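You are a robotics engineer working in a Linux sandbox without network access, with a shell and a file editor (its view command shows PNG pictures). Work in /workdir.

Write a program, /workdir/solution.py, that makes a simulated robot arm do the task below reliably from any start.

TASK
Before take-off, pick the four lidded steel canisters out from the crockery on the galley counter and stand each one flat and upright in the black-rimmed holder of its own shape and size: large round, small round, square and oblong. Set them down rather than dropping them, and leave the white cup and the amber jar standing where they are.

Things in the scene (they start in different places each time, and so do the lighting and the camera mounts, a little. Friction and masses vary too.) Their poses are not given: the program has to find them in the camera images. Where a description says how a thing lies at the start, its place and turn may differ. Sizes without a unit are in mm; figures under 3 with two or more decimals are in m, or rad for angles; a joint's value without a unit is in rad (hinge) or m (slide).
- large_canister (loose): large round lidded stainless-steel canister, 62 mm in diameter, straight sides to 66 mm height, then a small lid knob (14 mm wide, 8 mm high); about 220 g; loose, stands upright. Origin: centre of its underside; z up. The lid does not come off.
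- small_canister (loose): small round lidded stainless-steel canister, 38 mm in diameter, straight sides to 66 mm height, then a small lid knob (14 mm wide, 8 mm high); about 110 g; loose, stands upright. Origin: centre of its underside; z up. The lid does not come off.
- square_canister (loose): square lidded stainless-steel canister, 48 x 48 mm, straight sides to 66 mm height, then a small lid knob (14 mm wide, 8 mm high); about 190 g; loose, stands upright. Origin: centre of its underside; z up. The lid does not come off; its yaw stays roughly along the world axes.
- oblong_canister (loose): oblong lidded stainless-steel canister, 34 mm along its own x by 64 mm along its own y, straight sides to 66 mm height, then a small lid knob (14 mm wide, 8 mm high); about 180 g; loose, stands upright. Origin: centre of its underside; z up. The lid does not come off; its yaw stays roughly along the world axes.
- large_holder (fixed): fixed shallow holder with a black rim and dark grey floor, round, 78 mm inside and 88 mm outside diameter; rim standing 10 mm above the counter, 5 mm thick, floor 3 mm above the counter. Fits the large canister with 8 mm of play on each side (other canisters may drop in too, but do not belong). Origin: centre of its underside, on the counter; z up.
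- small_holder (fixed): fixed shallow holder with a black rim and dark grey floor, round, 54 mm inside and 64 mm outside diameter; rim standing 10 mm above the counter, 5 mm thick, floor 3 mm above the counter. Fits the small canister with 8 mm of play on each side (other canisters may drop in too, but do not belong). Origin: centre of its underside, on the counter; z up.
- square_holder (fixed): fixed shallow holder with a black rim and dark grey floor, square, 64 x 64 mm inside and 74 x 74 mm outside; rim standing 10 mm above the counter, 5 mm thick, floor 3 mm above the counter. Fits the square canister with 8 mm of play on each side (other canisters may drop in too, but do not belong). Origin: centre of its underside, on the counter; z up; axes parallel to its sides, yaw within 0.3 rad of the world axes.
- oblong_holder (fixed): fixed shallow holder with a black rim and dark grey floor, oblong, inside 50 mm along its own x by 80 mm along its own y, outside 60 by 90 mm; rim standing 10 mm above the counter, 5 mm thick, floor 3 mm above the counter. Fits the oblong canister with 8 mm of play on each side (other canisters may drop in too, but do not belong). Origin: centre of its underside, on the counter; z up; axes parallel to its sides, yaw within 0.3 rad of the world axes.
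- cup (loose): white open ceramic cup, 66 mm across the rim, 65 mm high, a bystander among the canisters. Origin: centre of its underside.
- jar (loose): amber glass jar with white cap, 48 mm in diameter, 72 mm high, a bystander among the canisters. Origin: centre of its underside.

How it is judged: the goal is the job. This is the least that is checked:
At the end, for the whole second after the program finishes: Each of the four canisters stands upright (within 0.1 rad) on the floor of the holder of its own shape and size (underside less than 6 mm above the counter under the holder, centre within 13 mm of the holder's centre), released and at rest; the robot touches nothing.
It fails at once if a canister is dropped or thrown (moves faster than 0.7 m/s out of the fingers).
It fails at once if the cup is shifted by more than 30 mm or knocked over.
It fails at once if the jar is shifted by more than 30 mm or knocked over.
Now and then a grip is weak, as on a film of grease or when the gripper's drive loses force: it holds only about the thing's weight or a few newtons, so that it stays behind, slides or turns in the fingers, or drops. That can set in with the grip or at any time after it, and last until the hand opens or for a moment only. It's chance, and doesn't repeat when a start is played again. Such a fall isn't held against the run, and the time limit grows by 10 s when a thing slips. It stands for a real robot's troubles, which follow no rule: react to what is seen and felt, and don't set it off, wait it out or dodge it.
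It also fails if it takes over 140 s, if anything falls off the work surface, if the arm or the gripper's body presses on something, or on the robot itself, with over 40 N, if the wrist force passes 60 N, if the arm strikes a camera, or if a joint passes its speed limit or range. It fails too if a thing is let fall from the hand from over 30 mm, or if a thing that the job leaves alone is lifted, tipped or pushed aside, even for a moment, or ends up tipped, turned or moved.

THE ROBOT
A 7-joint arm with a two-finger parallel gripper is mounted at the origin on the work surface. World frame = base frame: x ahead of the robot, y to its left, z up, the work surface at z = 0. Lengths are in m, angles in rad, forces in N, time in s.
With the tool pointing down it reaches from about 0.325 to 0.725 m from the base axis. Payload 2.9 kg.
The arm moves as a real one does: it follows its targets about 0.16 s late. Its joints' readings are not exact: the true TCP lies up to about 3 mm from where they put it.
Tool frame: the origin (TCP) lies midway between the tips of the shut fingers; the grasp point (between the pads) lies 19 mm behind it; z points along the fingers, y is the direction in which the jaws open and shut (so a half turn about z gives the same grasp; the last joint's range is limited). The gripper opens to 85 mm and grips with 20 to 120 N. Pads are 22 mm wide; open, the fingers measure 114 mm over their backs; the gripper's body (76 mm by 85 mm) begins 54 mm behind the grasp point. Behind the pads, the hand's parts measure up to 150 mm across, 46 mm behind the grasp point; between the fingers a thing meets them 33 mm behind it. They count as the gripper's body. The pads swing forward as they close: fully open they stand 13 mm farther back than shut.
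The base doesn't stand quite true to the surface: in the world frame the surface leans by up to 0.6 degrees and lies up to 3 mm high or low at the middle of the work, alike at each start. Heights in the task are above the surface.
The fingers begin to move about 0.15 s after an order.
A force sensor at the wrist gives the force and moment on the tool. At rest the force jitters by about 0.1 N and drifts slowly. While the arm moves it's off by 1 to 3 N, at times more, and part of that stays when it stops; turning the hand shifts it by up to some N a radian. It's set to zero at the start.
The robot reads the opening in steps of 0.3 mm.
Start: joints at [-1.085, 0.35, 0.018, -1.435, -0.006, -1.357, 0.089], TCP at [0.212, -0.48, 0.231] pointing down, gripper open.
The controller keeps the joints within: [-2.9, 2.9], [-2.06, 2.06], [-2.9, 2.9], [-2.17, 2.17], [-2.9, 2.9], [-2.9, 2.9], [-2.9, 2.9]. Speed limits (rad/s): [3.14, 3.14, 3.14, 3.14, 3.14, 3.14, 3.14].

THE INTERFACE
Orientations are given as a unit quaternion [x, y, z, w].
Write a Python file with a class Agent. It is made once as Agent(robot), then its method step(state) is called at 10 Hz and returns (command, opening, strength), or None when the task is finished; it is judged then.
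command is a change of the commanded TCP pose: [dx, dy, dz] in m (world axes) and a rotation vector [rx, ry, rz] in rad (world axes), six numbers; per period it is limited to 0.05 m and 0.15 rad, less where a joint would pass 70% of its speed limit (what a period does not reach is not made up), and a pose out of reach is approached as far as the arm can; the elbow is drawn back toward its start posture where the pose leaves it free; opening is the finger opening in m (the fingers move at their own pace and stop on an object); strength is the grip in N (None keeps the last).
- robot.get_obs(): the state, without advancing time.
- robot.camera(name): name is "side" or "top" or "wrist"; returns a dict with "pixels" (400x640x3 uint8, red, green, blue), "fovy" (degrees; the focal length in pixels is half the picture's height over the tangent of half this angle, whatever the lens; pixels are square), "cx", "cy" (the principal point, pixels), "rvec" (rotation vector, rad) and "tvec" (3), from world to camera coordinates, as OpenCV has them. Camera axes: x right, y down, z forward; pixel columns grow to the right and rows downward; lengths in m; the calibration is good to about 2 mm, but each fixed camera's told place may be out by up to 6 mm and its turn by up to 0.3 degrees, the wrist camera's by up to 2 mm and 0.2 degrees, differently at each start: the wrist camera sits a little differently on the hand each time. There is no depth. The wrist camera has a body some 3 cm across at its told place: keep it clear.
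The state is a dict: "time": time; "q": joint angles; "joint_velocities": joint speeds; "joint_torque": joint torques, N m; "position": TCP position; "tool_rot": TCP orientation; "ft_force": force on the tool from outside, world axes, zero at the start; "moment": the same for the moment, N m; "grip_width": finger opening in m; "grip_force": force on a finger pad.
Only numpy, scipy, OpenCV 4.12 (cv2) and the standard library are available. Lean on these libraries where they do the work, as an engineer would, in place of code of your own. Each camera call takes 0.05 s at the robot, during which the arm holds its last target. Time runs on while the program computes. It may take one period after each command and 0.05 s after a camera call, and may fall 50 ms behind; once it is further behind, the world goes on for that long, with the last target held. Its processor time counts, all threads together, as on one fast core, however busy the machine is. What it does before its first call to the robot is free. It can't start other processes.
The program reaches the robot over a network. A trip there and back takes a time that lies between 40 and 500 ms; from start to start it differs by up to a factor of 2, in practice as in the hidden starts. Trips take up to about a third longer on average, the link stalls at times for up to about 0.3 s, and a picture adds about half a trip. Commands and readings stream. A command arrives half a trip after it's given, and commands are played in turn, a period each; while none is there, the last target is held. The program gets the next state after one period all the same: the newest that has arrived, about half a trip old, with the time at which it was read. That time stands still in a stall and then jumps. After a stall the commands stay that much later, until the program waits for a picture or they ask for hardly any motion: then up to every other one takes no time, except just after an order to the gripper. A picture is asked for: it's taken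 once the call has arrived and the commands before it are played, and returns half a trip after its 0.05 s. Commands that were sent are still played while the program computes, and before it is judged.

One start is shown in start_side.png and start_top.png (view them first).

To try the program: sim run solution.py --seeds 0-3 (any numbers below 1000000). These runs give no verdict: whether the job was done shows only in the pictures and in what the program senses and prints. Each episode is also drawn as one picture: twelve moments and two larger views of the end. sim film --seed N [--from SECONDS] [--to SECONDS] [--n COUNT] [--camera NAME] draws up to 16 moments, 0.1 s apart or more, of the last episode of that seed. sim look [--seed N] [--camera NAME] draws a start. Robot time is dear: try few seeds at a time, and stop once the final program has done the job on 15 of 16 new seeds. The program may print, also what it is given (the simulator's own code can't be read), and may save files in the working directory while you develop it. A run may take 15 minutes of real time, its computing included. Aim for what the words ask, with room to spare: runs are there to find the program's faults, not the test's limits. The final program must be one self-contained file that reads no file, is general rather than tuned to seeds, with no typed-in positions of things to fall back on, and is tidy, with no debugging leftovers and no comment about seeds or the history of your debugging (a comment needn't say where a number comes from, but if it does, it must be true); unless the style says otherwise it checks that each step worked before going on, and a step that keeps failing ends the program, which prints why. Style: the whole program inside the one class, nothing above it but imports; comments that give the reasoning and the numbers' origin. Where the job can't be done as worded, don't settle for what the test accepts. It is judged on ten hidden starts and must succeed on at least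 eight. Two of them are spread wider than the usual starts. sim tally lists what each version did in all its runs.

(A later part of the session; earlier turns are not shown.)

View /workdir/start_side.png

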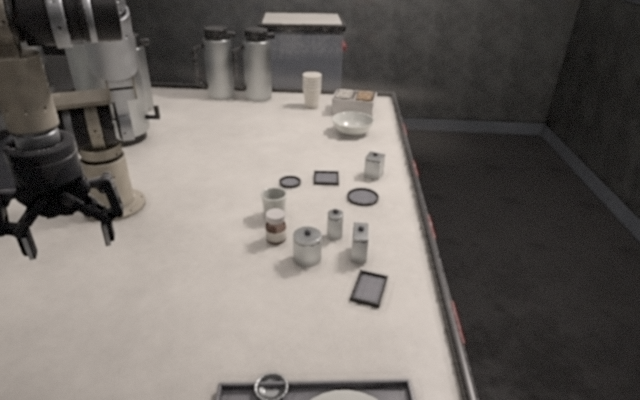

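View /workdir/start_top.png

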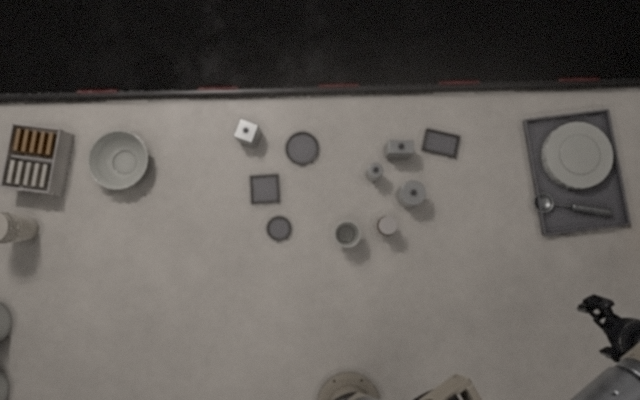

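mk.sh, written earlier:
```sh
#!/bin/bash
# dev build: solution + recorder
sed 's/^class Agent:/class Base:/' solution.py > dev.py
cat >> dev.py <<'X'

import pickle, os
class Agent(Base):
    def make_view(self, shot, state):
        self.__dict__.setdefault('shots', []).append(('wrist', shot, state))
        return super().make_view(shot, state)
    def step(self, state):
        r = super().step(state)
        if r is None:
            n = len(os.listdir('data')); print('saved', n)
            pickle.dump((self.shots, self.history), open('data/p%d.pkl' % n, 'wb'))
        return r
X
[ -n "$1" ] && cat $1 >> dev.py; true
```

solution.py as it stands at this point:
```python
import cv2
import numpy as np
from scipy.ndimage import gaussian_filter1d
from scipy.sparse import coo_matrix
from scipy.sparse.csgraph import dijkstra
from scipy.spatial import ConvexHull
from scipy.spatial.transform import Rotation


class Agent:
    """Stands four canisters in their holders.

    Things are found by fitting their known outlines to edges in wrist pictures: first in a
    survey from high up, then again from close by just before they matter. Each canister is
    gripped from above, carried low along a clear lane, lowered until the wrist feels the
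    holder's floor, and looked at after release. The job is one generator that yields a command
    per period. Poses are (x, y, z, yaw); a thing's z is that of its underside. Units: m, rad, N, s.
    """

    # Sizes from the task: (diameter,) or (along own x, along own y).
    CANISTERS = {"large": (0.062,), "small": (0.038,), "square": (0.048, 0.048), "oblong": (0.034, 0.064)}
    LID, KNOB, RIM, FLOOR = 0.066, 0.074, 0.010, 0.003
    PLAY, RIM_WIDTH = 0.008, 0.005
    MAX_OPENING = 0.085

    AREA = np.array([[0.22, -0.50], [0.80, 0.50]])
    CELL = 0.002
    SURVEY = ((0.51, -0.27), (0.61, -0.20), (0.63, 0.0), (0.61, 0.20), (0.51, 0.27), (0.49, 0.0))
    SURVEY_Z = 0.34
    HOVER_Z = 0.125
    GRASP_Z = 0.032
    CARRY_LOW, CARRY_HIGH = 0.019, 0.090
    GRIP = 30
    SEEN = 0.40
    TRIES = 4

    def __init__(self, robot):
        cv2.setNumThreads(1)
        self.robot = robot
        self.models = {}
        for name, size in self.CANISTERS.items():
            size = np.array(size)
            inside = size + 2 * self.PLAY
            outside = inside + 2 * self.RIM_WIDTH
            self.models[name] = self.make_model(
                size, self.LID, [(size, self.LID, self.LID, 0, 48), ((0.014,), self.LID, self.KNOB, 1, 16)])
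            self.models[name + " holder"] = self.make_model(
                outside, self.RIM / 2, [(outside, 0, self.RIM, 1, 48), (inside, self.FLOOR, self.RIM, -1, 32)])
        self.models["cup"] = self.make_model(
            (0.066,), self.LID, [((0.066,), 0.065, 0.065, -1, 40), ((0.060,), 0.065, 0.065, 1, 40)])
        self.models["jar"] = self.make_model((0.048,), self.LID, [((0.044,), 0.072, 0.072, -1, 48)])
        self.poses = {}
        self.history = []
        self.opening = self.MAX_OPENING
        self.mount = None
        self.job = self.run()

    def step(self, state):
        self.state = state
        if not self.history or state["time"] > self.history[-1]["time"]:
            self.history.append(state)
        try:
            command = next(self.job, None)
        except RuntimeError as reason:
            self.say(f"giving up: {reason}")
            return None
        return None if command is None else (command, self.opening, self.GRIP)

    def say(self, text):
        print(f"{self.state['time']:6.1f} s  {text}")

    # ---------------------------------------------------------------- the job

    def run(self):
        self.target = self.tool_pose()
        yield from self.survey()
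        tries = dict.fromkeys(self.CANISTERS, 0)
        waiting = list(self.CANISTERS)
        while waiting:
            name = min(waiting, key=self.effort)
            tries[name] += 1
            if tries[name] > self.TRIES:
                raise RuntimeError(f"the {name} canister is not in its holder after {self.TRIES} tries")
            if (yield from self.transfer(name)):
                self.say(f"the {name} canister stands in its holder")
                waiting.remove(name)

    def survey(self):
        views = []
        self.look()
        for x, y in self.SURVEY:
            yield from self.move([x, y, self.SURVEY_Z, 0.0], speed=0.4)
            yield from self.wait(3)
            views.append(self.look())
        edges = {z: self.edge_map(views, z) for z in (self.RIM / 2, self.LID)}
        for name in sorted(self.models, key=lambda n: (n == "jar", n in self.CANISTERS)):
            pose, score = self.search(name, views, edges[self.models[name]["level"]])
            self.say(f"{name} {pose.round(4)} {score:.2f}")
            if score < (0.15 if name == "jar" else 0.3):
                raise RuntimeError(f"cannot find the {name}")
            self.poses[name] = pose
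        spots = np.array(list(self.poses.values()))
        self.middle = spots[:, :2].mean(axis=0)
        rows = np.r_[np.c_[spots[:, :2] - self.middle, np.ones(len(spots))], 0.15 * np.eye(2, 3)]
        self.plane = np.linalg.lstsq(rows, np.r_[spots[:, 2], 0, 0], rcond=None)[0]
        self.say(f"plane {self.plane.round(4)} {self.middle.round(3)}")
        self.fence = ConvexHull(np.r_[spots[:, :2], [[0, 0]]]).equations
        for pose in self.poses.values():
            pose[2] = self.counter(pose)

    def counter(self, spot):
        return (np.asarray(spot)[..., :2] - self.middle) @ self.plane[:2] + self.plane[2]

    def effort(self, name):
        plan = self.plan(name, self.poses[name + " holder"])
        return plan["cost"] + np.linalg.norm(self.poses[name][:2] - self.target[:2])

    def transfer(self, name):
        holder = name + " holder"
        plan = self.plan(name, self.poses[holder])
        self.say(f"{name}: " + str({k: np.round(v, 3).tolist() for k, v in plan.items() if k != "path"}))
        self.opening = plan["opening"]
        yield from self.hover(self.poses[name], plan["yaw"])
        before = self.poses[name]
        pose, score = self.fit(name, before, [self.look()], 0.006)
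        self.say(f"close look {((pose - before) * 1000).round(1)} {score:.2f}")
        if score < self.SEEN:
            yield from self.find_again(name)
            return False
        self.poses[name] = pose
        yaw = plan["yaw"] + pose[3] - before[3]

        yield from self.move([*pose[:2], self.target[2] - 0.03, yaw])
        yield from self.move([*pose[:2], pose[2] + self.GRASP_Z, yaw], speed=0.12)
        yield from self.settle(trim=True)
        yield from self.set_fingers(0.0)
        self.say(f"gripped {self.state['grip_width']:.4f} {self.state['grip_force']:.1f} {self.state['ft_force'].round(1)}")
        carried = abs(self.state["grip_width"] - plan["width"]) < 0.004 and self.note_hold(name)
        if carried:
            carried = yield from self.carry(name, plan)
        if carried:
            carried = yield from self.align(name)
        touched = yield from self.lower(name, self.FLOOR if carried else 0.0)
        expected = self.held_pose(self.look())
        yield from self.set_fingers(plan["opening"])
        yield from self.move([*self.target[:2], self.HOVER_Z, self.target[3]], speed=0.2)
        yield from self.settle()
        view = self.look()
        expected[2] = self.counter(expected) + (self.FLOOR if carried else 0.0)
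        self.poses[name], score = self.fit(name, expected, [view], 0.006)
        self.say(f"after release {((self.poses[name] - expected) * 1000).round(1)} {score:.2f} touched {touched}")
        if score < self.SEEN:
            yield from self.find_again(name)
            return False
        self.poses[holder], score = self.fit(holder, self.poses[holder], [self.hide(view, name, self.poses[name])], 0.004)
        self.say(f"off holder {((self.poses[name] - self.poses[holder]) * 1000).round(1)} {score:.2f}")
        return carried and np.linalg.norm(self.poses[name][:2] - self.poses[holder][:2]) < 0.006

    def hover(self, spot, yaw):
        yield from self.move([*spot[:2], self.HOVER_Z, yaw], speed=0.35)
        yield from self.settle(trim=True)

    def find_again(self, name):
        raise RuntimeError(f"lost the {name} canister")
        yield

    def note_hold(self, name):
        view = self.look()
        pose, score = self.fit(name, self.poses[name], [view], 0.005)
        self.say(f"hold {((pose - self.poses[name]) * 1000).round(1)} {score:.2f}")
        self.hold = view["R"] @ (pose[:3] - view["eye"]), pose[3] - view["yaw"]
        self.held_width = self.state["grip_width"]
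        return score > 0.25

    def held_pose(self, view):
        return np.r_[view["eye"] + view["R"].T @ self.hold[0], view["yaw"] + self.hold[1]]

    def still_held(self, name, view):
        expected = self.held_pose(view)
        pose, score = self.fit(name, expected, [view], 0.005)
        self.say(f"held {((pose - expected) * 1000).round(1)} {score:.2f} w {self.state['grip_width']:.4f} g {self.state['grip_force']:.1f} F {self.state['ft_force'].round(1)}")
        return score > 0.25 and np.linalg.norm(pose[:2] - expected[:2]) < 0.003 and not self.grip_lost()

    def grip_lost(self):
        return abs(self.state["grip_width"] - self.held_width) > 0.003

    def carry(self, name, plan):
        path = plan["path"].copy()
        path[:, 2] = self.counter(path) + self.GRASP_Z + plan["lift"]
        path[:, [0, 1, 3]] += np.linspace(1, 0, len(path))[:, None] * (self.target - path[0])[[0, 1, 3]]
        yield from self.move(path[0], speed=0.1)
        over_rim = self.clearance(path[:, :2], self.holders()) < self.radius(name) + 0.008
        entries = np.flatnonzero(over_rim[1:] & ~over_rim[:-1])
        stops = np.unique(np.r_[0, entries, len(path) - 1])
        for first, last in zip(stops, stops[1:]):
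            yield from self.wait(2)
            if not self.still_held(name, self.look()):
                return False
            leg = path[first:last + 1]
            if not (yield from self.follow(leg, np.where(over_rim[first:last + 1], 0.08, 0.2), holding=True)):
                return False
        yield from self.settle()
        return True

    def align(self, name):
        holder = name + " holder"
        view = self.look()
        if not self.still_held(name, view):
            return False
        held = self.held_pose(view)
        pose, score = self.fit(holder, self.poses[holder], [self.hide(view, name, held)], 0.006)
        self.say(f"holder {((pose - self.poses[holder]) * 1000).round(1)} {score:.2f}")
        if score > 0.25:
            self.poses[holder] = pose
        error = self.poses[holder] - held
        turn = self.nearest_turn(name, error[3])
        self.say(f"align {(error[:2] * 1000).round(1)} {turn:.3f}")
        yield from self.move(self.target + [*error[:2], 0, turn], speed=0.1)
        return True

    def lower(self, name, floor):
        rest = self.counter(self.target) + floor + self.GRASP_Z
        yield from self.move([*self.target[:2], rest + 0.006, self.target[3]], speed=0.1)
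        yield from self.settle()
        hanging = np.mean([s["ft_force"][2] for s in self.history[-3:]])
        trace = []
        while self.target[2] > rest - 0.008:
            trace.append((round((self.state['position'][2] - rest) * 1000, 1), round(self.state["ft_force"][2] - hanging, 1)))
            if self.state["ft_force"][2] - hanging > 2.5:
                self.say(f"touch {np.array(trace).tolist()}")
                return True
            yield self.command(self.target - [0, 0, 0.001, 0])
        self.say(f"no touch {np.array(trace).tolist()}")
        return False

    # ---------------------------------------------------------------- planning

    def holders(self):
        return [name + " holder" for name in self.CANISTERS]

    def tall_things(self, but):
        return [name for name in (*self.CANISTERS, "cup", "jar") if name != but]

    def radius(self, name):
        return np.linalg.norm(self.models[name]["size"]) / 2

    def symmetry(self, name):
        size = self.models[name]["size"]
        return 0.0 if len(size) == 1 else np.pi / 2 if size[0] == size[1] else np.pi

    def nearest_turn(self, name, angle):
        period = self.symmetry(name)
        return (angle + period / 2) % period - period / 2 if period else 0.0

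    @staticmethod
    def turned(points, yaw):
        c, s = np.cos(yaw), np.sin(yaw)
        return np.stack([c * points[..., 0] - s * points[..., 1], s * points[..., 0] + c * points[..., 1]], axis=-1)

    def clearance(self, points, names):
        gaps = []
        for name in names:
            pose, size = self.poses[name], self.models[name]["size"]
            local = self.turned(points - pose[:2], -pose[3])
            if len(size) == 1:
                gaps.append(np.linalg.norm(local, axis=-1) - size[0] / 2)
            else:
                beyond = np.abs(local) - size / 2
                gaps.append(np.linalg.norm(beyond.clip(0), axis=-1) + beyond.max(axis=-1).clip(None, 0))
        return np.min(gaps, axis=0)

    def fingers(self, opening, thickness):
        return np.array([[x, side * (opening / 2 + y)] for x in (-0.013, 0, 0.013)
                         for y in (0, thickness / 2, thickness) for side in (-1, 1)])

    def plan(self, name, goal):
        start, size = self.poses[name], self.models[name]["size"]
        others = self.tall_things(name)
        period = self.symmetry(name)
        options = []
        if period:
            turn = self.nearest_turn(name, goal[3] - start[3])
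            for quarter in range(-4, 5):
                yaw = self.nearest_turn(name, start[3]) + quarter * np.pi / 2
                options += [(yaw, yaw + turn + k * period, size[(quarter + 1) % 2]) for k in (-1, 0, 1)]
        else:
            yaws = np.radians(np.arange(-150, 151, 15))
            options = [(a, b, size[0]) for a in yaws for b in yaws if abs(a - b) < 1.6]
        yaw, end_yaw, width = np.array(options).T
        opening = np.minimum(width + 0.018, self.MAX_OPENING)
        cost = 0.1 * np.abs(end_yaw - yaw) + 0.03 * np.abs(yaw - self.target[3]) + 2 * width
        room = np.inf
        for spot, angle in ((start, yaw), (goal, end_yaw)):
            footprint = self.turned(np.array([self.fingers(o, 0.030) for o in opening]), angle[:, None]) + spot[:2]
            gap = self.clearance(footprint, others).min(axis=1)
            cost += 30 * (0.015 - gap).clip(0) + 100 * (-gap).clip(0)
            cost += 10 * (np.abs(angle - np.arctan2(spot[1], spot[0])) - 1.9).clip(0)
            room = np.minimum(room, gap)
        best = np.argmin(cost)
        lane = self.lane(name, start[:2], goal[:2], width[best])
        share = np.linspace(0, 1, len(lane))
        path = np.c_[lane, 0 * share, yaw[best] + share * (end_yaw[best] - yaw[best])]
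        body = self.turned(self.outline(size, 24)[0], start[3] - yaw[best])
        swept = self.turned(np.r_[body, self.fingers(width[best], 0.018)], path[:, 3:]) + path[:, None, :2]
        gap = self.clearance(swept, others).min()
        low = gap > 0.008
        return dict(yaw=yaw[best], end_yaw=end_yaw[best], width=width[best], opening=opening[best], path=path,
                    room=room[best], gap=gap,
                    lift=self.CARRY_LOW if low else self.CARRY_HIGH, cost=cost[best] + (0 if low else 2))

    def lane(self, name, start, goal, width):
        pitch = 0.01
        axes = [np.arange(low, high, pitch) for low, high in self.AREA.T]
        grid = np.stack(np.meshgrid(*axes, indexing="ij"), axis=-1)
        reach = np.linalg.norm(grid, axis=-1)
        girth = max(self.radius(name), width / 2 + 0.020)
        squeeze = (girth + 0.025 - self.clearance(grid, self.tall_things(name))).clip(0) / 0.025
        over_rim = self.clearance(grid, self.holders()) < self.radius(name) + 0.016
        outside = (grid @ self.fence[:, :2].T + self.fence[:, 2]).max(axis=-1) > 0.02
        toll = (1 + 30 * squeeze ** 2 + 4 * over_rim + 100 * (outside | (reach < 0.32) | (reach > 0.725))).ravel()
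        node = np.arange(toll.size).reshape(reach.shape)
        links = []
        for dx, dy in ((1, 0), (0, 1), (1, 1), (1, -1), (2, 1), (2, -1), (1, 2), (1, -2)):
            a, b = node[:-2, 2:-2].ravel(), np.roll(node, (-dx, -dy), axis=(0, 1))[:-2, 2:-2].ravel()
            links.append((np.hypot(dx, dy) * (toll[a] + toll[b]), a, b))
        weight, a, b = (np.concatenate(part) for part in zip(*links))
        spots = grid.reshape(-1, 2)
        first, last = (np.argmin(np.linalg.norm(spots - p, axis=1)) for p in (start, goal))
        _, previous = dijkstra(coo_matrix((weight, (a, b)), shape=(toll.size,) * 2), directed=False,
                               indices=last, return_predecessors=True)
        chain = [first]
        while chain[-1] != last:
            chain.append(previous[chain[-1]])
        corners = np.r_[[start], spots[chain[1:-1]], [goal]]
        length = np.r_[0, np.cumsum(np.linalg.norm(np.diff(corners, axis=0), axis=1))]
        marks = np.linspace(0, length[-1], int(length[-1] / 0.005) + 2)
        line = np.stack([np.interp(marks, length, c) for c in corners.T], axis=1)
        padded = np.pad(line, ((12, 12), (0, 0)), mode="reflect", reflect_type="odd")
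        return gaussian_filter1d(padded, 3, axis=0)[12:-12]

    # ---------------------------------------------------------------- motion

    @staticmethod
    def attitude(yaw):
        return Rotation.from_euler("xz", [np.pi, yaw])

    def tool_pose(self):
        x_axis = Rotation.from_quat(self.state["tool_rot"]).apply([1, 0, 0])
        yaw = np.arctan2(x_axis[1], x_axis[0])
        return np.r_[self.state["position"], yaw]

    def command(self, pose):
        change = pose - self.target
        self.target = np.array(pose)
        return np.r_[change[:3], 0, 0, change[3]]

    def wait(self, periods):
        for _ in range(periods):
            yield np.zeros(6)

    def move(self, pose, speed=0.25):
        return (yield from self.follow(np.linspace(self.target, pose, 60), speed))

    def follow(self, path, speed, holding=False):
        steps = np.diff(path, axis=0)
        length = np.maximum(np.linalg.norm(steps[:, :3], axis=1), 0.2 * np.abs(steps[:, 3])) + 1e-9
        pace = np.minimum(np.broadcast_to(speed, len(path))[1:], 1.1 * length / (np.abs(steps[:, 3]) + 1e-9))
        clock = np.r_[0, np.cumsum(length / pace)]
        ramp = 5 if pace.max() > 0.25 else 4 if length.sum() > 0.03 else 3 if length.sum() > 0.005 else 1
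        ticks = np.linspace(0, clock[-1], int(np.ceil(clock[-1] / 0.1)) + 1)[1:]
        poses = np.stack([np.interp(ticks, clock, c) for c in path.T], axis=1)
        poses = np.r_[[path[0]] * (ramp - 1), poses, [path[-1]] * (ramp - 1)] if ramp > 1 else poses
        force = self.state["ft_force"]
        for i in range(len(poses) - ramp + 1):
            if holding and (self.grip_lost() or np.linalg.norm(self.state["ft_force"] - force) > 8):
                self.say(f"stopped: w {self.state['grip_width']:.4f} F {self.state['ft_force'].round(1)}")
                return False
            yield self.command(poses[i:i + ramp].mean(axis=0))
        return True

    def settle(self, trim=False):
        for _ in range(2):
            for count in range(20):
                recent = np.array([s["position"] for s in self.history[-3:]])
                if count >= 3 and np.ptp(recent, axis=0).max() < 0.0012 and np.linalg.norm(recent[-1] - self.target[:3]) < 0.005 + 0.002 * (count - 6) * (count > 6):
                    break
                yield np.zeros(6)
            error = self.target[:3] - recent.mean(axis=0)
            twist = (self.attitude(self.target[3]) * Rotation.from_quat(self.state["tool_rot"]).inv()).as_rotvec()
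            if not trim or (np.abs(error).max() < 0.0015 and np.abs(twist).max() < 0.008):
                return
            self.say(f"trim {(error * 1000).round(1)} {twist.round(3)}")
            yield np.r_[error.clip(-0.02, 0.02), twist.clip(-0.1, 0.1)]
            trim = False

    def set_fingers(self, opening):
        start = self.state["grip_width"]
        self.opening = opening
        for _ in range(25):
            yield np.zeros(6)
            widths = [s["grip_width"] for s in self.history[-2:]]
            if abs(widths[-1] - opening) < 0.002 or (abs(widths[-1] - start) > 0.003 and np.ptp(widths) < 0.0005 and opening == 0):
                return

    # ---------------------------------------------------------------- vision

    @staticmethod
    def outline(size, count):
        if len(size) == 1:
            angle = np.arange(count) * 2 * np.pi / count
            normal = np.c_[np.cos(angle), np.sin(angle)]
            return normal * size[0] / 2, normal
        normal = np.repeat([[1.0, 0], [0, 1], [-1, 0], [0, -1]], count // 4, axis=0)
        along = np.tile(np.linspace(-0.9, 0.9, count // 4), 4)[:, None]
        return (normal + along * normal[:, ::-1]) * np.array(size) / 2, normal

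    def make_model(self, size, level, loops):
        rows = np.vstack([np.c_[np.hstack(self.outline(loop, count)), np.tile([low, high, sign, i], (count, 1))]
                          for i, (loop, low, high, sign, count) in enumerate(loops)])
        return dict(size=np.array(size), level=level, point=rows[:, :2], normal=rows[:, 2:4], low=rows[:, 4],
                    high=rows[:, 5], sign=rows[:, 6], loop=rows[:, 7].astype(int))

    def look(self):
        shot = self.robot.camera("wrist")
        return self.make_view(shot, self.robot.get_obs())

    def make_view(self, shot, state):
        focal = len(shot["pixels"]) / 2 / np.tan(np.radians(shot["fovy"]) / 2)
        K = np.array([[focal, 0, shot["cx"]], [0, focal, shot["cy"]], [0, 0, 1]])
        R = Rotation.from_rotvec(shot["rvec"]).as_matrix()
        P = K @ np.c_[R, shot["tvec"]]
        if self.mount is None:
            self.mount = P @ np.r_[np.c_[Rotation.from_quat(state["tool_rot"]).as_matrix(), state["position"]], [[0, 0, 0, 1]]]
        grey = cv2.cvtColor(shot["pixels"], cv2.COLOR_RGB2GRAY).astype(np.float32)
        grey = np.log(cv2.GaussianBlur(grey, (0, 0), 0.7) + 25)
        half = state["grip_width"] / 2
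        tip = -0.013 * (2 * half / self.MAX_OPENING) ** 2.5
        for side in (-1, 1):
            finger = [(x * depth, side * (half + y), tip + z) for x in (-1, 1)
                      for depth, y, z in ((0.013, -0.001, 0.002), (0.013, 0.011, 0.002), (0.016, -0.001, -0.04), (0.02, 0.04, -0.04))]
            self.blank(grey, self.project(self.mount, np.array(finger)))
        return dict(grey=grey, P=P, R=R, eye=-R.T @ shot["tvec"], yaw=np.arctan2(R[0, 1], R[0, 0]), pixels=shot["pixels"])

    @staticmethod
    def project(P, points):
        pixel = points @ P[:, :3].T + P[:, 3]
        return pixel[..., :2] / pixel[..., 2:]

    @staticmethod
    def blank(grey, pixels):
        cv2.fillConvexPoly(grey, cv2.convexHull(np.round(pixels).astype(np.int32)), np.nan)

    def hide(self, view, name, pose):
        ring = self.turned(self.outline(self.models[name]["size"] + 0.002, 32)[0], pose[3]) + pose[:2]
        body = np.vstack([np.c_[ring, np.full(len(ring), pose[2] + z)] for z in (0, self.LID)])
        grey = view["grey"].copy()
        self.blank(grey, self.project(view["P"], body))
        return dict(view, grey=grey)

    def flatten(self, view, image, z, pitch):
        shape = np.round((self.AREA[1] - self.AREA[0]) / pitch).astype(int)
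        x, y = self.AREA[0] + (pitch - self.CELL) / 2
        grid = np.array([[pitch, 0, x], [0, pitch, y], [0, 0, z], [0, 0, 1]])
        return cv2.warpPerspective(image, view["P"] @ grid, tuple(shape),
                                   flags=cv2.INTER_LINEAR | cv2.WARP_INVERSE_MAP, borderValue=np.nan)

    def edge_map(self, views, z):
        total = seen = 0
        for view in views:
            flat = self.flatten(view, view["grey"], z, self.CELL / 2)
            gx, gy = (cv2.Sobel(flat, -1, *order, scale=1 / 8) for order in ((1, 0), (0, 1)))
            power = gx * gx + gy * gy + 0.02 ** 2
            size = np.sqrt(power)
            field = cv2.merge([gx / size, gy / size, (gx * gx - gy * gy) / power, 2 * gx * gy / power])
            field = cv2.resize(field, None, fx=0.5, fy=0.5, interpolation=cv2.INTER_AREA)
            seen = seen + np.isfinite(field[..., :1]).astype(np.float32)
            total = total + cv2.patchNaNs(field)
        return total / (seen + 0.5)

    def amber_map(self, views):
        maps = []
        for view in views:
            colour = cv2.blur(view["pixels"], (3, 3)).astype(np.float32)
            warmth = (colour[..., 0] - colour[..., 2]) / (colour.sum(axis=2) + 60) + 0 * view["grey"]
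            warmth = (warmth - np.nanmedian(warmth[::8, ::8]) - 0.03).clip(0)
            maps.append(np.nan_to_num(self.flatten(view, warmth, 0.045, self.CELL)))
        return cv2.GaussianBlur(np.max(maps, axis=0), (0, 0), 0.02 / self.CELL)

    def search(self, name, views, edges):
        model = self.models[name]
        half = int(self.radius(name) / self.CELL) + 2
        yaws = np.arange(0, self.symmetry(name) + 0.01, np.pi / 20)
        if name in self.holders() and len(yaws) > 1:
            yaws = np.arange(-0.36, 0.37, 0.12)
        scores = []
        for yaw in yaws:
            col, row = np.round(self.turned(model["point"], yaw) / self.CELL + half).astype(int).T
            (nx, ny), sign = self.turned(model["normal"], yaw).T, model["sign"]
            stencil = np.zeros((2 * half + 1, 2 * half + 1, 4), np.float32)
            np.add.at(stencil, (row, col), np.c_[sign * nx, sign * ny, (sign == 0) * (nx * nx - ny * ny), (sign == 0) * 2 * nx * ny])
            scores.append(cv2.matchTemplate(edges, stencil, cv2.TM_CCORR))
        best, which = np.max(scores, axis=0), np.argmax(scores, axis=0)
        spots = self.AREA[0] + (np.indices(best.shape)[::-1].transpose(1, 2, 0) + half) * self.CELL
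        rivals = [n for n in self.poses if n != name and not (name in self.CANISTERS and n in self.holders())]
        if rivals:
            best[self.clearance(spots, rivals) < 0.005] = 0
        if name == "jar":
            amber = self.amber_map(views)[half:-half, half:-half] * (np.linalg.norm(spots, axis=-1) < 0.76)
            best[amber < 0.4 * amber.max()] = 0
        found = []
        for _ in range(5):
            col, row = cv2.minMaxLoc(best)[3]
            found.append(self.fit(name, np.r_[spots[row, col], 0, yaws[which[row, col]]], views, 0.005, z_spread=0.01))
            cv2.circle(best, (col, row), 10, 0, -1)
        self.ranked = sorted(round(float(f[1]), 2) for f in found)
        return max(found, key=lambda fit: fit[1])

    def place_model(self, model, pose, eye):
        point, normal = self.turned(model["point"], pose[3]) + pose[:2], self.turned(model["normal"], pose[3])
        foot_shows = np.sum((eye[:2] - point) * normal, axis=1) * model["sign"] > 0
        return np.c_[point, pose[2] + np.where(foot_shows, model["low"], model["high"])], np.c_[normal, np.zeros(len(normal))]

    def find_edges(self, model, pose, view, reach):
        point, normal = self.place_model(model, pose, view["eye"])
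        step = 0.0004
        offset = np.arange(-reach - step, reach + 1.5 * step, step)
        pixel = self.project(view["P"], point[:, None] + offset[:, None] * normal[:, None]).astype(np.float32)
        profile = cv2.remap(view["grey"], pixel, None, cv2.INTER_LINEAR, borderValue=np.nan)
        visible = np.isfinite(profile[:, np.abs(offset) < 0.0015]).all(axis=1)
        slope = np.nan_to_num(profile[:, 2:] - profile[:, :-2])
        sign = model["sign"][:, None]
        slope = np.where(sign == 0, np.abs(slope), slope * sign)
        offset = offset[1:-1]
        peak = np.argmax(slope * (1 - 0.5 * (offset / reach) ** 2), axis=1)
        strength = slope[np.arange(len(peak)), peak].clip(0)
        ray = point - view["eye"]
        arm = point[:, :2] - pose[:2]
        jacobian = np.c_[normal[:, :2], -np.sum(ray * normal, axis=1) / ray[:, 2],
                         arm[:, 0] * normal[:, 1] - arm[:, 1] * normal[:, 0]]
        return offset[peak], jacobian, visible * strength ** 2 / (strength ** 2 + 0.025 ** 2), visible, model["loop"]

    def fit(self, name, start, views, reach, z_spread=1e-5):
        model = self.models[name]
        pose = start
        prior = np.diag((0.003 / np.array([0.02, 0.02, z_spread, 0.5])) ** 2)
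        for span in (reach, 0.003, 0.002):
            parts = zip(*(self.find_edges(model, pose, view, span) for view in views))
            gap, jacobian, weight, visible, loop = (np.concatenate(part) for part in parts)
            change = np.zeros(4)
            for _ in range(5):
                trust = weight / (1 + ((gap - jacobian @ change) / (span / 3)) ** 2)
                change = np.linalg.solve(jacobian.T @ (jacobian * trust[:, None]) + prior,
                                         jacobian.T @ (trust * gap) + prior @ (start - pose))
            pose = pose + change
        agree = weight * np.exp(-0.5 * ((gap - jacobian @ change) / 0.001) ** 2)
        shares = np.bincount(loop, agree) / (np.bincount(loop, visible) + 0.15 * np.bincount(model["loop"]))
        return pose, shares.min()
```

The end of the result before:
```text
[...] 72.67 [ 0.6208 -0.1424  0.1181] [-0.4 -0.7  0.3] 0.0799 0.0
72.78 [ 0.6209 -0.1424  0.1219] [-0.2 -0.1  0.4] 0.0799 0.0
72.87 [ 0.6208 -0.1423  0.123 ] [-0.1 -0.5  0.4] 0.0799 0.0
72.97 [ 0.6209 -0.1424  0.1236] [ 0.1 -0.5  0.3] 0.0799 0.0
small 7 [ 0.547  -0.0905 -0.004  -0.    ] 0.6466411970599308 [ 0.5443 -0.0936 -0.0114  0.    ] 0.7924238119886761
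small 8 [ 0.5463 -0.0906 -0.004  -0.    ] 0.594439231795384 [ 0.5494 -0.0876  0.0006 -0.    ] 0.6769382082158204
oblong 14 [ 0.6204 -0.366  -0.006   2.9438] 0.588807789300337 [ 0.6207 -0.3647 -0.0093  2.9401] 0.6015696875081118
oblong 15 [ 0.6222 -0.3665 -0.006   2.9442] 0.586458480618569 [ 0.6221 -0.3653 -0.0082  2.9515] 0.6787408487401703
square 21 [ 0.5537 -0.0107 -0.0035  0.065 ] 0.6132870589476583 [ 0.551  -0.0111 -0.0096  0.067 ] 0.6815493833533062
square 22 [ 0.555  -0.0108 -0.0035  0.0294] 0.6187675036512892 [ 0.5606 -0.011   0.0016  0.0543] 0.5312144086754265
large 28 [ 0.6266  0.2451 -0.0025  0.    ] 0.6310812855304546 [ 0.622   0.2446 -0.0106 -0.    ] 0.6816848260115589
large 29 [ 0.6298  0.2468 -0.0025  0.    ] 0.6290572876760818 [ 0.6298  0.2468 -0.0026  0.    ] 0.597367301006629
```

```bash
cd /workdir; python3 - <<'E'
s=open('solution.py').read()
def cut(a,b,new):
    global s
    i=s.index(a); j=s.index(b,i) if b else len(s); s=s[:i]+new+s[j:]
cut("    def run(self):","    # ---------------------------------------------------------------- planning",'''    def run(self):
        self.target = self.tool_pose()
        self.look()
        self.map_counter((yield from self.survey()))
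        tries = dict.fromkeys(self.CANISTERS, 0)
        waiting = list(self.CANISTERS)
        while waiting:
            plans = {name: self.plan(name) for name in waiting}
            name = min(waiting, key=lambda n: plans[n]["cost"] + np.linalg.norm(self.poses[n][:2] - self.target[:2]))
            tries[name] += 1
            if tries[name] > self.TRIES:
                raise RuntimeError(f"the {name} canister is not in its holder after {self.TRIES} tries")
            yield from self.transfer(name, plans[name])
            yield from self.inspect(name)
            if self.seated(name):
                self.say(f"the {name} canister stands in its holder")
                waiting.remove(name)

    def survey(self):
        self.opening = self.MAX_OPENING
        views = []
        for x, y in self.SURVEY:
            yield from self.move([x, y, self.SURVEY_Z, 0.0], speed=0.4)
            yield from self.wait(3)
            views.append(self.look())
        return views

    def map_counter(self, views):
        edges = {z: self.edge_map(views, z) for z in (self.RIM / 2, self.LID)}
        for name in sorted(self.models, key=lambda n: (n == "jar", n in self.CANISTERS)):
            pose, score = self.search(name, views, edges[self.models[name]["level"]])
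            self.say(f"#{name} {pose.round(4)} {score:.2f} {self.ranked[-2]}")
            if score < (0.15 if name == "jar" else 0.3):
                raise RuntimeError(f"cannot find the {name}")
            self.poses[name] = pose
        spots = np.array(list(self.poses.values()))
        self.middle = spots[:, :2].mean(axis=0)
        rows = np.r_[np.c_[spots[:, :2] - self.middle, np.ones(len(spots))], 0.15 * np.eye(2, 3)]
        self.plane = np.linalg.lstsq(rows, np.r_[spots[:, 2], 0, 0], rcond=None)[0]
        self.say(f"#plane {self.plane.round(4)} {self.middle.round(3)}")
        self.fence = ConvexHull(np.r_[spots[:, :2], [[0, 0]]]).equations
        for pose in self.poses.values():
            pose[2] = self.counter(pose)

    def counter(self, spot):
        return (np.asarray(spot)[..., :2] - self.middle) @ self.plane[:2] + self.plane[2]

    def ground(self, spot):
        return self.counter(spot) + self.FLOOR * (self.clearance(spot[:2], self.holders()) < 0)

    def transfer(self, name, plan):
        self.say(f"#{name}: " + str({k: np.round(v, 3).tolist() for k, v in plan.items() if k != "path"}))
        self.opening = plan["opening"]
        before = self.poses[name]
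        yield from self.move([*before[:2], self.HOVER_Z, plan["yaw"]], speed=0.35)
        yield from self.settle()
        yield from self.trim()
        pose, score = self.fit(name, before, [self.look()], 0.006)
        self.say(f"#close look {((pose - before) * 1000).round(1)} {score:.2f}")
        if score < self.SEEN and name not in self.perched:
            self.say(f"the {name} canister is not where it was")
            return
        self.poses[name] = pose
        grasp = [*pose[:2], pose[2] + self.GRASP_Z, plan["yaw"] + pose[3] - before[3]]
        above = [*pose[:2], pose[2] + self.KNOB + 0.015, grasp[3]]
        path = np.r_[np.linspace(self.target, above, 20), np.linspace(above, grasp, 20)]
        if (yield from self.follow(path, 0.09, guarded=True)):
            yield from self.settle()
            if (yield from self.grip(name, plan["width"])):
                if (yield from self.carry(name, plan)) and plan["to_holder"]:
                    yield from self.align(name)
                yield from self.lower()
                self.poses[name] = self.held_pose(self.look())
        yield from self.set_fingers(plan["opening"])
        path = np.linspace(self.target, [*self.target[:2], self.HOVER_Z, self.target[3]], 40)
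        yield from self.follow(path, np.linspace(0.04, 0.3, 40))

    def grip(self, name, width):
        yield from self.set_fingers(0.0)
        view = self.look()
        self.held_width = self.state["grip_width"]
        pose, score = self.fit(name, self.poses[name], [dict(view, grey=view["bare"])], 0.005)
        self.say(f"#gripped {self.state['grip_width']:.4f} {self.state['grip_force']:.1f} {self.state['ft_force'].round(1)} hold {((pose - self.poses[name]) * 1000).round(1)} {score:.2f}")
        if abs(self.held_width - width) > 0.004:
            self.say(f"the fingers did not close on the {name} canister")
            return False
        self.hold = view["R"] @ (pose[:3] - view["eye"]), pose[3] - view["yaw"]
        tool = self.tool_pose()
        along = self.turned(self.poses[name][:2] - tool[:2], -tool[3])[0]
        across = self.turned(pose[:2] - tool[:2], -tool[3])[1]
        self.off_centre = np.array([along, across])
        return True

    def held_pose(self, view):
        return np.r_[view["eye"] + view["R"].T @ self.hold[0], view["yaw"] + self.hold[1]]

    def still_held(self, name, view):
        expected = self.held_pose(view)
        pose, score = self.fit(name, expected, [dict(view, grey=view["bare"])], 0.005)
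        self.say(f"#held {((pose - expected) * 1000).round(1)} {score:.2f} w {self.state['grip_width']:.4f} g {self.state['grip_force']:.1f} F {self.state['ft_force'].round(1)}")
        if score > 0.25 and np.linalg.norm(pose[:2] - expected[:2]) < 0.003 and not self.grip_lost():
            return True
        self.say(f"the {name} canister has slipped")
        return False

    def grip_lost(self):
        return self.opening == 0 and abs(self.state["grip_width"] - self.held_width) > 0.003

    def carry(self, name, plan):
        path = plan["path"].copy()
        path[:, 2] = self.counter(path) + self.GRASP_Z + plan["lift"]
        path[:, [0, 1, 3]] += np.linspace(1, 0, len(path))[:, None] * (self.target - path[0])[[0, 1, 3]]
        yield from self.move(path[0], speed=0.06 if plan["lift"] == self.CARRY_LOW else 0.12)
        over_rim = self.clearance(path[:, :2], self.holders()) < self.radius(name) + 0.008
        entries = np.flatnonzero(over_rim[1:] & ~over_rim[:-1])
        stops = np.unique(np.r_[0, entries, len(path) - 1])
        for first, last in zip(stops, stops[1:]):
            yield from self.wait(2)
            if not self.still_held(name, self.look()):
                return False
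            speed = np.where(over_rim[first:last + 1], 0.07, 0.18)
            if not (yield from self.follow(path[first:last + 1], speed, guarded=True)):
                return False
        yield from self.wait(3)
        return True

    def align(self, name):
        holder = name + " holder"
        view = self.look()
        if not self.still_held(name, view):
            return
        pose, score = self.fit(holder, self.poses[holder], [self.hide(view, name, self.held_pose(view))], 0.007)
        self.say(f"#holder {((pose - self.poses[holder]) * 1000).round(1)} {score:.2f} off {(self.off_centre * 1000).round(1)}")
        turn = 0.0
        if score > 0.25:
            turn = pose[3] - self.poses[holder][3]
            self.poses[holder] = pose
        yaw = self.target[3] + turn
        centre = self.poses[holder][:2] - self.turned(self.off_centre, yaw)
        yield from self.move([*centre, self.target[2], yaw], speed=0.05)

    def lower(self):
        if self.grip_lost():
            return
        rest = self.ground(self.target) + self.GRASP_Z
        yield from self.settle()
        hanging = np.mean([s["ft_force"][2] for s in self.history[-3:]])
        while self.target[2] > rest - 0.008 and not self.grip_lost():
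            if self.state["ft_force"][2] - hanging > 3.0:
                self.say(f"#touch {(self.state['position'][2] - rest) * 1000:.1f} err {((self.state['position'] - self.target[:3]) * 1000).round(1)}")
                yield self.command([*self.target[:2], self.state["position"][2] - 0.0005, self.target[3]])
                return
            drop = np.clip(0.15 * (self.target[2] - rest - 0.003), 0.0007, 0.008) if self.fresh else 0.0
            yield self.command(self.target - [0, 0, drop, 0])
        self.say("no touch")

    def inspect(self, name):
        expected = self.poses[name].copy()
        expected[2] = self.ground(expected)
        views = yield from self.two_views(expected, self.HOVER_Z)
        pose, score = self.fit(name, np.r_[expected, 0, 0], views, 0.006, z_spread=0.003)
        self.say(f"#inspect {((pose[:4] - expected) * 1000).round(1)} lean {pose[4:].round(3)} {score:.2f}")
        if score < self.SEEN:
            expected = yield from self.find_again(name)
            views = yield from self.two_views(expected, self.HOVER_Z)
            pose, score = self.fit(name, np.r_[expected, 0, 0], views, 0.006, z_spread=0.003)
            self.say(f"#inspect {((pose[:4] - expected) * 1000).round(1)} lean {pose[4:].round(3)} {score:.2f}")
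        self.poses[name] = np.r_[pose[:2], self.ground(pose), pose[3]]
        self.perched.discard(name)
        if np.linalg.norm(pose[4:]) > 0.08 and self.clearance(pose[:2], self.holders()) < self.radius(name):
            self.say(f"the {name} canister leans on a rim")
            self.perched.add(name)
        holder = name + " holder"
        pose, score = self.fit(holder, self.poses[holder], [self.hide(v, name, self.poses[name]) for v in views], 0.004)
        if score > self.SEEN:
            self.poses[holder] = pose

    def two_views(self, spot, height):
        yaw = self.target[3]
        sides = [spot[:2] + self.turned(np.array([-0.03, y]), yaw) for y in (-0.10, 0.10)]
        views = []
        for place in (spot[:2], min(sides, key=lambda p: abs(np.linalg.norm(p) - 0.52))):
            yield from self.move([*place, height, yaw], speed=0.3)
            yield from self.wait(3)
            views.append(self.look())
        return views

    def find_again(self, name):
        for looking in (self.two_views(self.poses[name], 0.25), self.survey()):
            views = yield from looking
            pose, score = self.search(name, views, self.edge_map(views, self.LID))
            self.say(f"#find {pose.round(3)} {score:.2f}")
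            if score > 0.42:
                return np.r_[pose[:2], self.ground(pose), pose[3]]
        raise RuntimeError(f"the {name} canister is not standing anywhere on the counter")

    def seated(self, name):
        error = self.poses[name] - self.poses[name + " holder"]
        self.say(f"#off holder {(error[:2] * 1000).round(1)} {self.nearest_turn(name, error[3]):.3f}")
        return name not in self.perched and np.linalg.norm(error[:2]) < 0.009

''')
s=s.replace('''    def plan(self, name, goal):
        start, size''','''    def free_spot(self, name):
        spots = self.poses[name][:2] + np.mgrid[-0.3:0.3:0.01, -0.3:0.3:0.01].reshape(2, -1).T
        free = self.clearance(spots, self.tall_things(name) + self.holders()) > self.radius(name) + 0.025
        spots = spots[free & self.allowed(spots)]
        spot = spots[np.argmin(np.linalg.norm(spots - self.poses[name][:2], axis=1))]
        return np.r_[spot, self.counter(spot), self.poses[name][3]]

    def allowed(self, spots):
        reach = np.linalg.norm(spots, axis=-1)
        return ((spots @ self.fence[:, :2].T + self.fence[:, 2]).max(axis=-1) < 0.02) & (reach > 0.325) & (reach < 0.725)

    def plan(self, name):
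        to_holder = name not in self.perched
        goal = self.poses[name + " holder"] if to_holder else self.free_spot(name)
        start, size''')
s=s.replace("room=room[best], gap=gap,","room=room[best], gap=gap, to_holder=to_holder,")
s=s.replace("        reach = np.linalg.norm(grid, axis=-1)\n","").replace("        outside = (grid @ self.fence[:, :2].T + self.fence[:, 2]).max(axis=-1) > 0.02\n","").replace("100 * (outside | (reach < 0.32) | (reach > 0.725))","100 * ~self.allowed(grid)").replace("reshape(reach.shape)","reshape(over_rim.shape)")
s=s.replace('''        if not self.history or state["time"] > self.history[-1]["time"]:
''','''        self.fresh = not self.history or state["time"] > self.history[-1]["time"]
        if self.fresh:
''').replace("        self.history = []\n","        self.perched = set()\n        self.history = []\n")
s=s.replace("speed, holding=False):","speed, guarded=False):")
cut('            if holding and (self.grip_lost()','            yield self.command(poses[i','''            if guarded and self.grip_lost():
                self.say("the canister has left the fingers")
                return False
            if guarded and np.linalg.norm(self.state["ft_force"] - force) > 7:
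                self.say(f"met resistance {self.state['ft_force'].round(1)}")
                back = self.state["position"] - self.target[:3]
                yield self.command(self.target + np.r_[back * (1 + 0.003 / np.linalg.norm(back)), 0])
                return False
''')
cut("    def settle(","    def set_fingers",'''    def settle(self):
        for count in range(20):
            recent = np.array([s["position"] for s in self.history[-3:]])
            arrived = np.linalg.norm(recent[-1] - self.target[:3]) < 0.005 or count >= 8
            if count >= 2 and arrived and np.ptp(recent, axis=0).max() < 0.0015:
                return
            yield np.zeros(6)

    def trim(self):
        error = self.target[:3] - self.state["position"]
        twist = (self.attitude(self.target[3]) * Rotation.from_quat(self.state["tool_rot"]).inv()).as_rotvec()
        self.say(f"#trim {(error * 1000).round(1)} {twist.round(3)}")
        gain = np.array([0.3, 0.3, 0.8]) if np.linalg.norm(error) < 0.006 else 1.0
        yield np.r_[gain * error, 0.7 * twist]

''')
s=s.replace('''        return self.make_view(shot, self.robot.get_obs())''','''        self.state = self.robot.get_obs()
        return self.make_view(shot, self.state)''')
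cut('        grey = np.log(cv2.Gauss','    @staticmethod\n    def project','''        bare = np.log(cv2.GaussianBlur(grey, (0, 0), 0.7) + 25)
        grey = bare.copy()
        half = state["grip_width"] / 2
        tip = -0.013 * (2 * half / self.MAX_OPENING) ** 2.5
        pad = ((0.012, -0.001, 0.001), (0.012, 0.009, 0.001), (0.013, -0.001, -0.045), (0.013, 0.018, -0.03))
        links = ((0.017, 0.0, -0.036), (0.017, 0.036, -0.040), (0.017, 0.045, -0.055), (0.0, 0.0, -0.06), (0.0, 0.07, -0.06))
        for side in (-1, 1):
            for part in (pad, links):
                corners = [(sign * x, side * (half + y), tip + z) for x, y, z in part for sign in (-1, 1)]
                self.blank(grey, self.project(self.mount, np.array(corners)))
        return dict(grey=grey, bare=bare, P=P, R=R, eye=-R.T @ shot["tvec"], yaw=np.arctan2(R[0, 1], R[0, 0]), pixels=shot["pixels"])

''')
cut("    def place_model","    def find_edges",'''    def place_model(self, model, pose, eye):
        arm, normal = self.turned(model["point"], pose[3]), self.turned(model["normal"], pose[3])
        foot_shows = np.sum((eye[:2] - pose[:2] - arm) * normal, axis=1) * model["sign"] > 0
        height = np.where(foot_shows, model["low"], model["high"])
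        point = np.c_[arm, height] + pose[:3]
        if len(pose) == 6:
            point += np.c_[np.outer(height - self.LID, pose[4:]), -arm @ pose[4:]]
        return point, np.c_[normal, np.zeros(len(normal))]

''')
cut('        jacobian = np.c_[normal','        return offset[peak]','''        parallax = -np.sum(ray * normal, axis=1) / ray[:, 2]
        spin = arm[:, 0] * normal[:, 1] - arm[:, 1] * normal[:, 0]
        lean = (point[:, 2:] - pose[2] - self.LID) * normal[:, :2] - parallax[:, None] * arm
        jacobian = np.c_[normal[:, :2], parallax, spin, lean][:, :len(pose)]
''')
s=s.replace("np.array([0.02, 0.02, z_spread, 0.5]))","np.array([0.02, 0.02, z_spread, 0.5, 0.5, 0.5][:len(start)]))").replace("change = np.zeros(4)","change = np.zeros(len(start))")
open('solution.py','w').write(s)
E
./mk.sh; sim run dev.py --seeds 11,15 2>&1
```

```text
seed 11: stopped at 9.59 s: the program stopped with an error, or used up its computing time (9.59 s)
  peaks (forces smoothed over 0.04 s; joint_speed as a share of its limit): {'wrist_N': 3.22, 'joint_speed': 0.24}
  printed:
    Traceback (most recent call last):
      File "/workdir/dev.py", line 632, in step
        r = super().step(state)
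      File "/workdir/dev.py", line 65, in step
        command = next(self.job, None)
      File "/workdir/dev.py", line 88, in run
        yield from self.transfer(name, plans[name])
      File "/workdir/dev.py", line 127, in transfer
        self.say(f"#{name}: " + str({k: np.round(v, 3).tolist() for k, v in plan.items() if k != "path"}))
                                        ~~~~~~~~^^^^^^
    numpy._core._exceptions._UFuncOutputCastingError: Cannot cast ufunc 'multiply' output from dtype('float64') to dtype('bool') with casting rule 'same_kind'
       9.6 s  #large holder [ 0.5782  0.3095 -0.0036  0.    ] 0.60 0.33
       9.6 s  #small holder [ 0.6854 -0.1992 -0.007  -0.    ] 0.63 0.39
       9.6 s  #square holder [ 0.5575 -0.0114 -0.0028 -0.2145] 0.62 0.34
       9.6 s  #oblong holder [ 0.4625  0.1736 -0.0022 -0.1785] 0.71 0.3
       9.6 s  #cup [ 0.6554 -0.0452 -0.0057 -0.    ] 0.43 0.28
       9.6 s  #large [ 0.3677 -0.3735 -0.0035  0.    ] 0.58 0.34
       9.6 s  #small [ 0.4467  0.0665 -0.0035  0.    ] 0.60 0.33
       9.6 s  #square [ 0.5064 -0.1069 -0.0032  0.183 ] 0.63 0.24
       9.6 s  #oblong [ 0.6891  0.0727 -0.0055  3.0783] 0.56 0.39
       9.6 s  #jar [ 0.4608 -0.0078 -0.0008 -0.    ] 0.34 0.18
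       9.6 s  #plane [-0.0113  0.0033 -0.0038] [ 0.541 -0.012]
seed 15: stopped at 10.26 s: the program stopped with an error, or used up its computing time (10.26 s)
  peaks (forces smoothed over 0.04 s; joint_speed as a share of its limit): {'wrist_N': 3.37, 'joint_speed': 0.24}
  printed:
    Traceback (most recent call last):
      File "/workdir/dev.py", line 632, in step
        r = super().step(state)
      File "/workdir/dev.py", line 65, in step
        command = next(self.job, None)
      File "/workdir/dev.py", line 88, in run
        yield from self.transfer(name, plans[name])
      File "/workdir/dev.py", line 127, in transfer
        self.say(f"#{name}: " + str({k: np.round(v, 3).tolist() for k, v in plan.items() if k != "path"}))
                                        ~~~~~~~~^^^^^^
    numpy._core._exceptions._UFuncOutputCastingError: Cannot cast ufunc 'multiply' output from dtype('float64') to dtype('bool') with casting rule 'same_kind'
      10.2 s  #large holder [ 0.602   0.0528 -0.0047  0.    ] 0.57 0.32
      10.2 s  #small holder [ 0.4349 -0.0972 -0.0012  0.    ] 0.58 0.4
      10.2 s  #square holder [ 0.5722 -0.0631 -0.0019 -0.2019] 0.63 0.35
      10.2 s  #oblong holder [ 0.6402 -0.3056 -0.0046 -0.1006] 0.64 0.32
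      10.2 s  #cup [ 0.6435 -0.1579 -0.0046  0.    ] 0.47 0.22
      10.2 s  #large [ 0.4884  0.0838 -0.0008  0.    ] 0.59 0.4
      10.2 s  #small [ 0.3875 -0.2991 -0.0028 -0.    ] 0.60 0.29
      10.2 s  #square [0.4917 0.3157 0.0026 0.486 ] 0.59 0.23
      10.2 s  #oblong [ 0.7168 -0.0151 -0.0043  0.0985] 0.58 0.25
      10.2 s  #jar [ 0.6389  0.2544 -0.003  -0.    ] 0.58 0.18
      10.2 s  #plane [-0.0117  0.0065 -0.0025] [ 0.562 -0.023]
seed 11 drawn, picture: /workdir/pics/film_9_11.png
seed 15 drawn, picture: /workdir/pics/film_9_15.png
2 run
```

```bash
cd /workdir; sed -i 's/{k: np.round(v, 3).tolist() for/{k: round(float(v), 3) for/' solution.py; ./mk.sh; sim run dev.py --seeds 11 2>&1 | grep -v ' 9\.. s  #'
```

```text
seed 11: ran (159.07 s, 5.5 s of it while the program computed)
  peaks (forces smoothed over 0.04 s; joint_speed as a share of its limit): {'wrist_N': 18.27, 'joint_speed': 0.45}
  printed:
      13.3 s  #trim [-1.1  1.8 -3.5] [0.    0.001 0.   ]
      13.7 s  #close look [-0.4 -1.7 -0.   0. ] 0.66
      16.4 s  #gripped 0.0371 30.7 [0.3 0.  3.9] hold [ 0.  -0.6 -0.  -0. ] 0.57
      17.4 s  #held [ 0.3 -0.1 -0.  -0. ] 0.58 w 0.0371 g 30.2 F [-0.2 -0.5 -1.5]
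      21.1 s  #held [ 3.8 -2.6 -0.  -0. ] 0.64 w 0.0371 g 34.4 F [-0.1  0.2 -0.9]
      21.1 s  the small canister has slipped
      22.9 s  #touch 6.1 err [ 0.5 -1.1  2.9]
      27.0 s  #inspect [  1.7   0.6   0.5 -14.9] lean [0.084 0.035] 0.58
      27.0 s  #off holder [-60.1 -17.7] 0.000
      27.0 s  #small: {'yaw': -0.785, 'end_yaw': -0.785, 'width': 0.038, 'opening': 0.056, 'room': 0.088, 'gap': 0.093, 'to_holder': 1.0, 'lift': 0.019, 'cost': 0.076}
      28.7 s  #trim [-0.2  2.2 -0. ] [-0.001 -0.001  0.001]
      29.1 s  #close look [-1.   0.4 -0.   0. ] 0.64
      31.7 s  #gripped 0.0374 30.7 [0.1 0.3 2. ] hold [-1.   0.1 -0.  -0. ] 0.61
      32.7 s  #held [-0.1 -0.  -0.   0. ] 0.57 w 0.0374 g 30.4 F [-0.1 -0.  -1.4]
      34.5 s  #held [ 0.1  0.1 -0.   0. ] 0.61 w 0.0374 g 30.3 F [-0.5  0.1 -1.2]
      34.5 s  #holder [-2.   0.7 -0.  -0. ] 0.57 off [-0.6 -0.6]
      37.0 s  #touch 0.0 err [ 0.8 -0.6  2.6]
      41.3 s  #inspect [  1.8  -0.6  -0.  -12. ] lean [ 0.034 -0.006] 0.63
      41.3 s  #off holder [ 0.4 -1. ] 0.000
      41.3 s  the small canister stands in its holder
      41.3 s  #square: {'yaw': 0.183, 'end_yaw': -0.215, 'width': 0.048, 'opening': 0.066, 'room': 0.021, 'gap': 0.041, 'to_holder': 1.0, 'lift': 0.019, 'cost': 0.165}
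      43.0 s  #trim [-0.7  0.5 -0.6] [ 0.002  0.001 -0.005]
      43.3 s  #close look [-0.2 -1.8 -0.   7.1] 0.67
      46.1 s  #gripped 0.0478 32.3 [-0.1 -0.2 -1.6] hold [-0.5 -1.5 -0.  -8.2] 0.60
      47.1 s  #held [  0.2  -0.2  -0.  -12.6] 0.58 w 0.0478 g 32.3 F [-0.3 -0.2 -1.4]
      48.1 s  #held [-0.   0.1 -0.  -2.9] 0.61 w 0.0478 g 32.2 F [-0.3 -0.2 -1.9]
      50.1 s  #held [  0.5   0.4  -0.  -18.1] 0.63 w 0.0478 g 32.1 F [ 0.  -0.1 -1.6]
      50.1 s  #holder [ -2.   -1.5  -0.  -11.1] 0.54 off [-0.6 -0.9]
      52.8 s  #touch -1.9 err [ 0.6 -0.5  2.1]
      57.2 s  #inspect [  3.9   0.8  -0.  -13.9] lean [-0.046  0.047] 0.60
      57.2 s  #off holder [ 3.8 -0.4] -0.035
      57.2 s  the square canister stands in its holder
      57.2 s  #oblong: {'yaw': 1.508, 'end_yaw': 1.392, 'width': 0.034, 'opening': 0.052, 'room': 0.073, 'gap': 0.055, 'to_holder': 1.0, 'lift': 0.019, 'cost': 0.132}
      59.7 s  #trim [-0.4  1.6 -0.1] [0.003 0.001 0.001]
      60.0 s  #close look [ 0.3  0.3 -0.  47.1] 0.62
      62.6 s  #gripped 0.0339 31.8 [-0.3  0.4 -1.6] hold [  0.    0.5   0.  -14.7] 0.58
      63.6 s  #held [-0.1 -0.1  0.   3.1] 0.55 w 0.0339 g 31.8 F [-0.3  0.3 -1.8]
      65.4 s  #held [-0.1  0.1  0.  -6.3] 0.62 w 0.0339 g 31.8 F [-0.1 -0.2 -1.4]
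      67.4 s  #held [ 0.  -0.1  0.  -1.9] 0.52 w 0.0339 g 31.8 F [-0.2  0.2 -1.5]
      67.4 s  #holder [-0.7 -2.7 -0.  -0.7] 0.38 off [-0.1 -0.6]
      69.9 s  #touch -1.7 err [0.2 0.2 1.6]
      74.1 s  #inspect [ -0.4  -1.6  -0.7 -30.7] lean [-0.161 -0.029] 0.55
      74.1 s  the oblong canister leans on a rim
      74.1 s  #off holder [ 0.2 -2.1] -0.050
      74.1 s  #oblong: {'yaw': 1.341, 'end_yaw': 1.341, 'width': 0.034, 'opening': 0.052, 'room': 0.131, 'gap': 0.119, 'to_holder': 0.0, 'lift': 0.019, 'cost': 0.07}
      75.4 s  #trim [-0.4  0.1  0.6] [-0.001 -0.001  0.001]
      75.8 s  #close look [ 0.2  0.8 -0.  20.5] 0.66
      78.4 s  #gripped 0.0339 8.2 [-0.   0.1  1.2] hold [  1.3   1.    0.  -14.2] 0.59
      79.3 s  #held [  0.5   2.3  -0.  -14.2] 0.46 w 0.0339 g 7.5 F [-0.5 -0.1 -0.6]
      80.1 s  the canister has left the fingers
      84.1 s  #inspect [ -1.2   1.3  -0.2 -65. ] lean [-0.085 -0.384] 0.30
      86.9 s  #find [ 0.525  0.034 -0.003  2.817] 0.43
      90.3 s  #inspect [ -0.4  -1.7  -0.  -85.7] lean [ 0.162 -0.241] 0.32
      90.3 s  the oblong canister leans on a rim
      90.3 s  #off holder [  62.8 -140. ] -0.231
      90.3 s  #large: {'yaw': 1.047, 'end_yaw': 1.047, 'width': 0.062, 'opening': 0.08, 'room': 0.223, 'gap': 0.027, 'to_holder': 1.0, 'lift': 0.019, 'cost': 0.133}
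      92.6 s  #trim [-0.5 -0.9  0.2] [-0.003  0.002  0.001]
      92.9 s  #close look [ 3.  -2.7 -0.  -0. ] 0.68
      95.6 s  #gripped 0.0612 35.5 [ 0.5 -0.1  9.2] hold [ 0.5 -1.5  0.   0. ] 0.49
      96.6 s  #held [-0.4 -0.9  0.  -0. ] 0.63 w 0.0612 g 34.5 F [-0.4 -0.1 -1.7]
     101.0 s  #held [-0.3 -0.5  0.   0. ] 0.55 w 0.0612 g 34.5 F [-0.4 -0.4 -1.4]
     102.8 s  #held [ 0.3  0.8  0.  -0. ] 0.55 w 0.0612 g 34.5 F [-0.2 -0.1 -1.4]
     104.9 s  #held [ 0.1  0.1  0.  -0. ] 0.49 w 0.0612 g 34.5 F [-0.1 -0.  -1.2]
     104.9 s  #holder [-1.5 -3.9 -0.  -0. ] 0.49 off [ 0.4 -0.6]
     108.0 s  #touch -4.6 err [0.1 0.1 2.9]
     112.2 s  #inspect [ 0.8  1.3 -2.2 -1.1] lean [-0.011  0.012] 0.63
     112.2 s  #off holder [0.4 0.1] 0.000
     112.2 s  the large canister stands in its holder
     112.2 s  #oblong: {'yaw': -0.41, 'end_yaw': -0.41, 'width': 0.064, 'opening': 0.082, 'room': 0.006, 'gap': 0.003, 'to_holder': 0.0, 'lift': 0.09, 'cost': 2.427}
     114.5 s  #trim [-0.1 -0.1  0.2] [-0.002 -0.001  0.003]
     114.8 s  #close look [ 3.2 -3.  -0.  39.2] 0.08
     117.9 s  #gripped 0.0000 0.0 [-0.3 -0.1  0.6] hold [ 0.5 -0.4 -0.  39.7] 0.47
     117.9 s  the fingers did not close on the oblong canister
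     122.3 s  #inspect [ 0.6 -1.9  0.2 12.4] lean [-0.02  -0.099] 0.20
     125.2 s  #find [ 0.57   0.025 -0.005  1.391] 0.34
     135.2 s  #find [ 0.515 -0.459  0.003  2.261] 0.43
     139.8 s  #inspect [ 1.8  0.1 -0.5 39.9] lean [ 0.11  -0.056] 0.30
     139.8 s  #off holder [  54.6 -631.2] -0.661
     139.8 s  #oblong: {'yaw': 0.73, 'end_yaw': 1.391, 'width': 0.034, 'opening': 0.052, 'room': 0.113, 'gap': 0.024, 'to_holder': 1.0, 'lift': 0.019, 'cost': 0.156}
     141.4 s  #trim [ 0.4  0.5 -0.8] [ 0.     0.002 -0.001]
     141.7 s  #close look [  0.3  -3.6   0.  -48.6] 0.31
     141.7 s  the oblong canister is not where it was
     144.3 s  #inspect [ -0.7  -1.2  -0.5 -38.8] lean [ 0.043 -0.013] 0.22
     147.1 s  #find [ 0.635 -0.435 -0.001  0.077] 0.08
     156.9 s  #find [ 0.514 -0.458  0.004  2.293] 0.40
     156.9 s  giving up: the oblong canister is not standing anywhere on the counter
    saved 7
seed 11 drawn, picture: /workdir/pics/film_10_11.png
1 run
```

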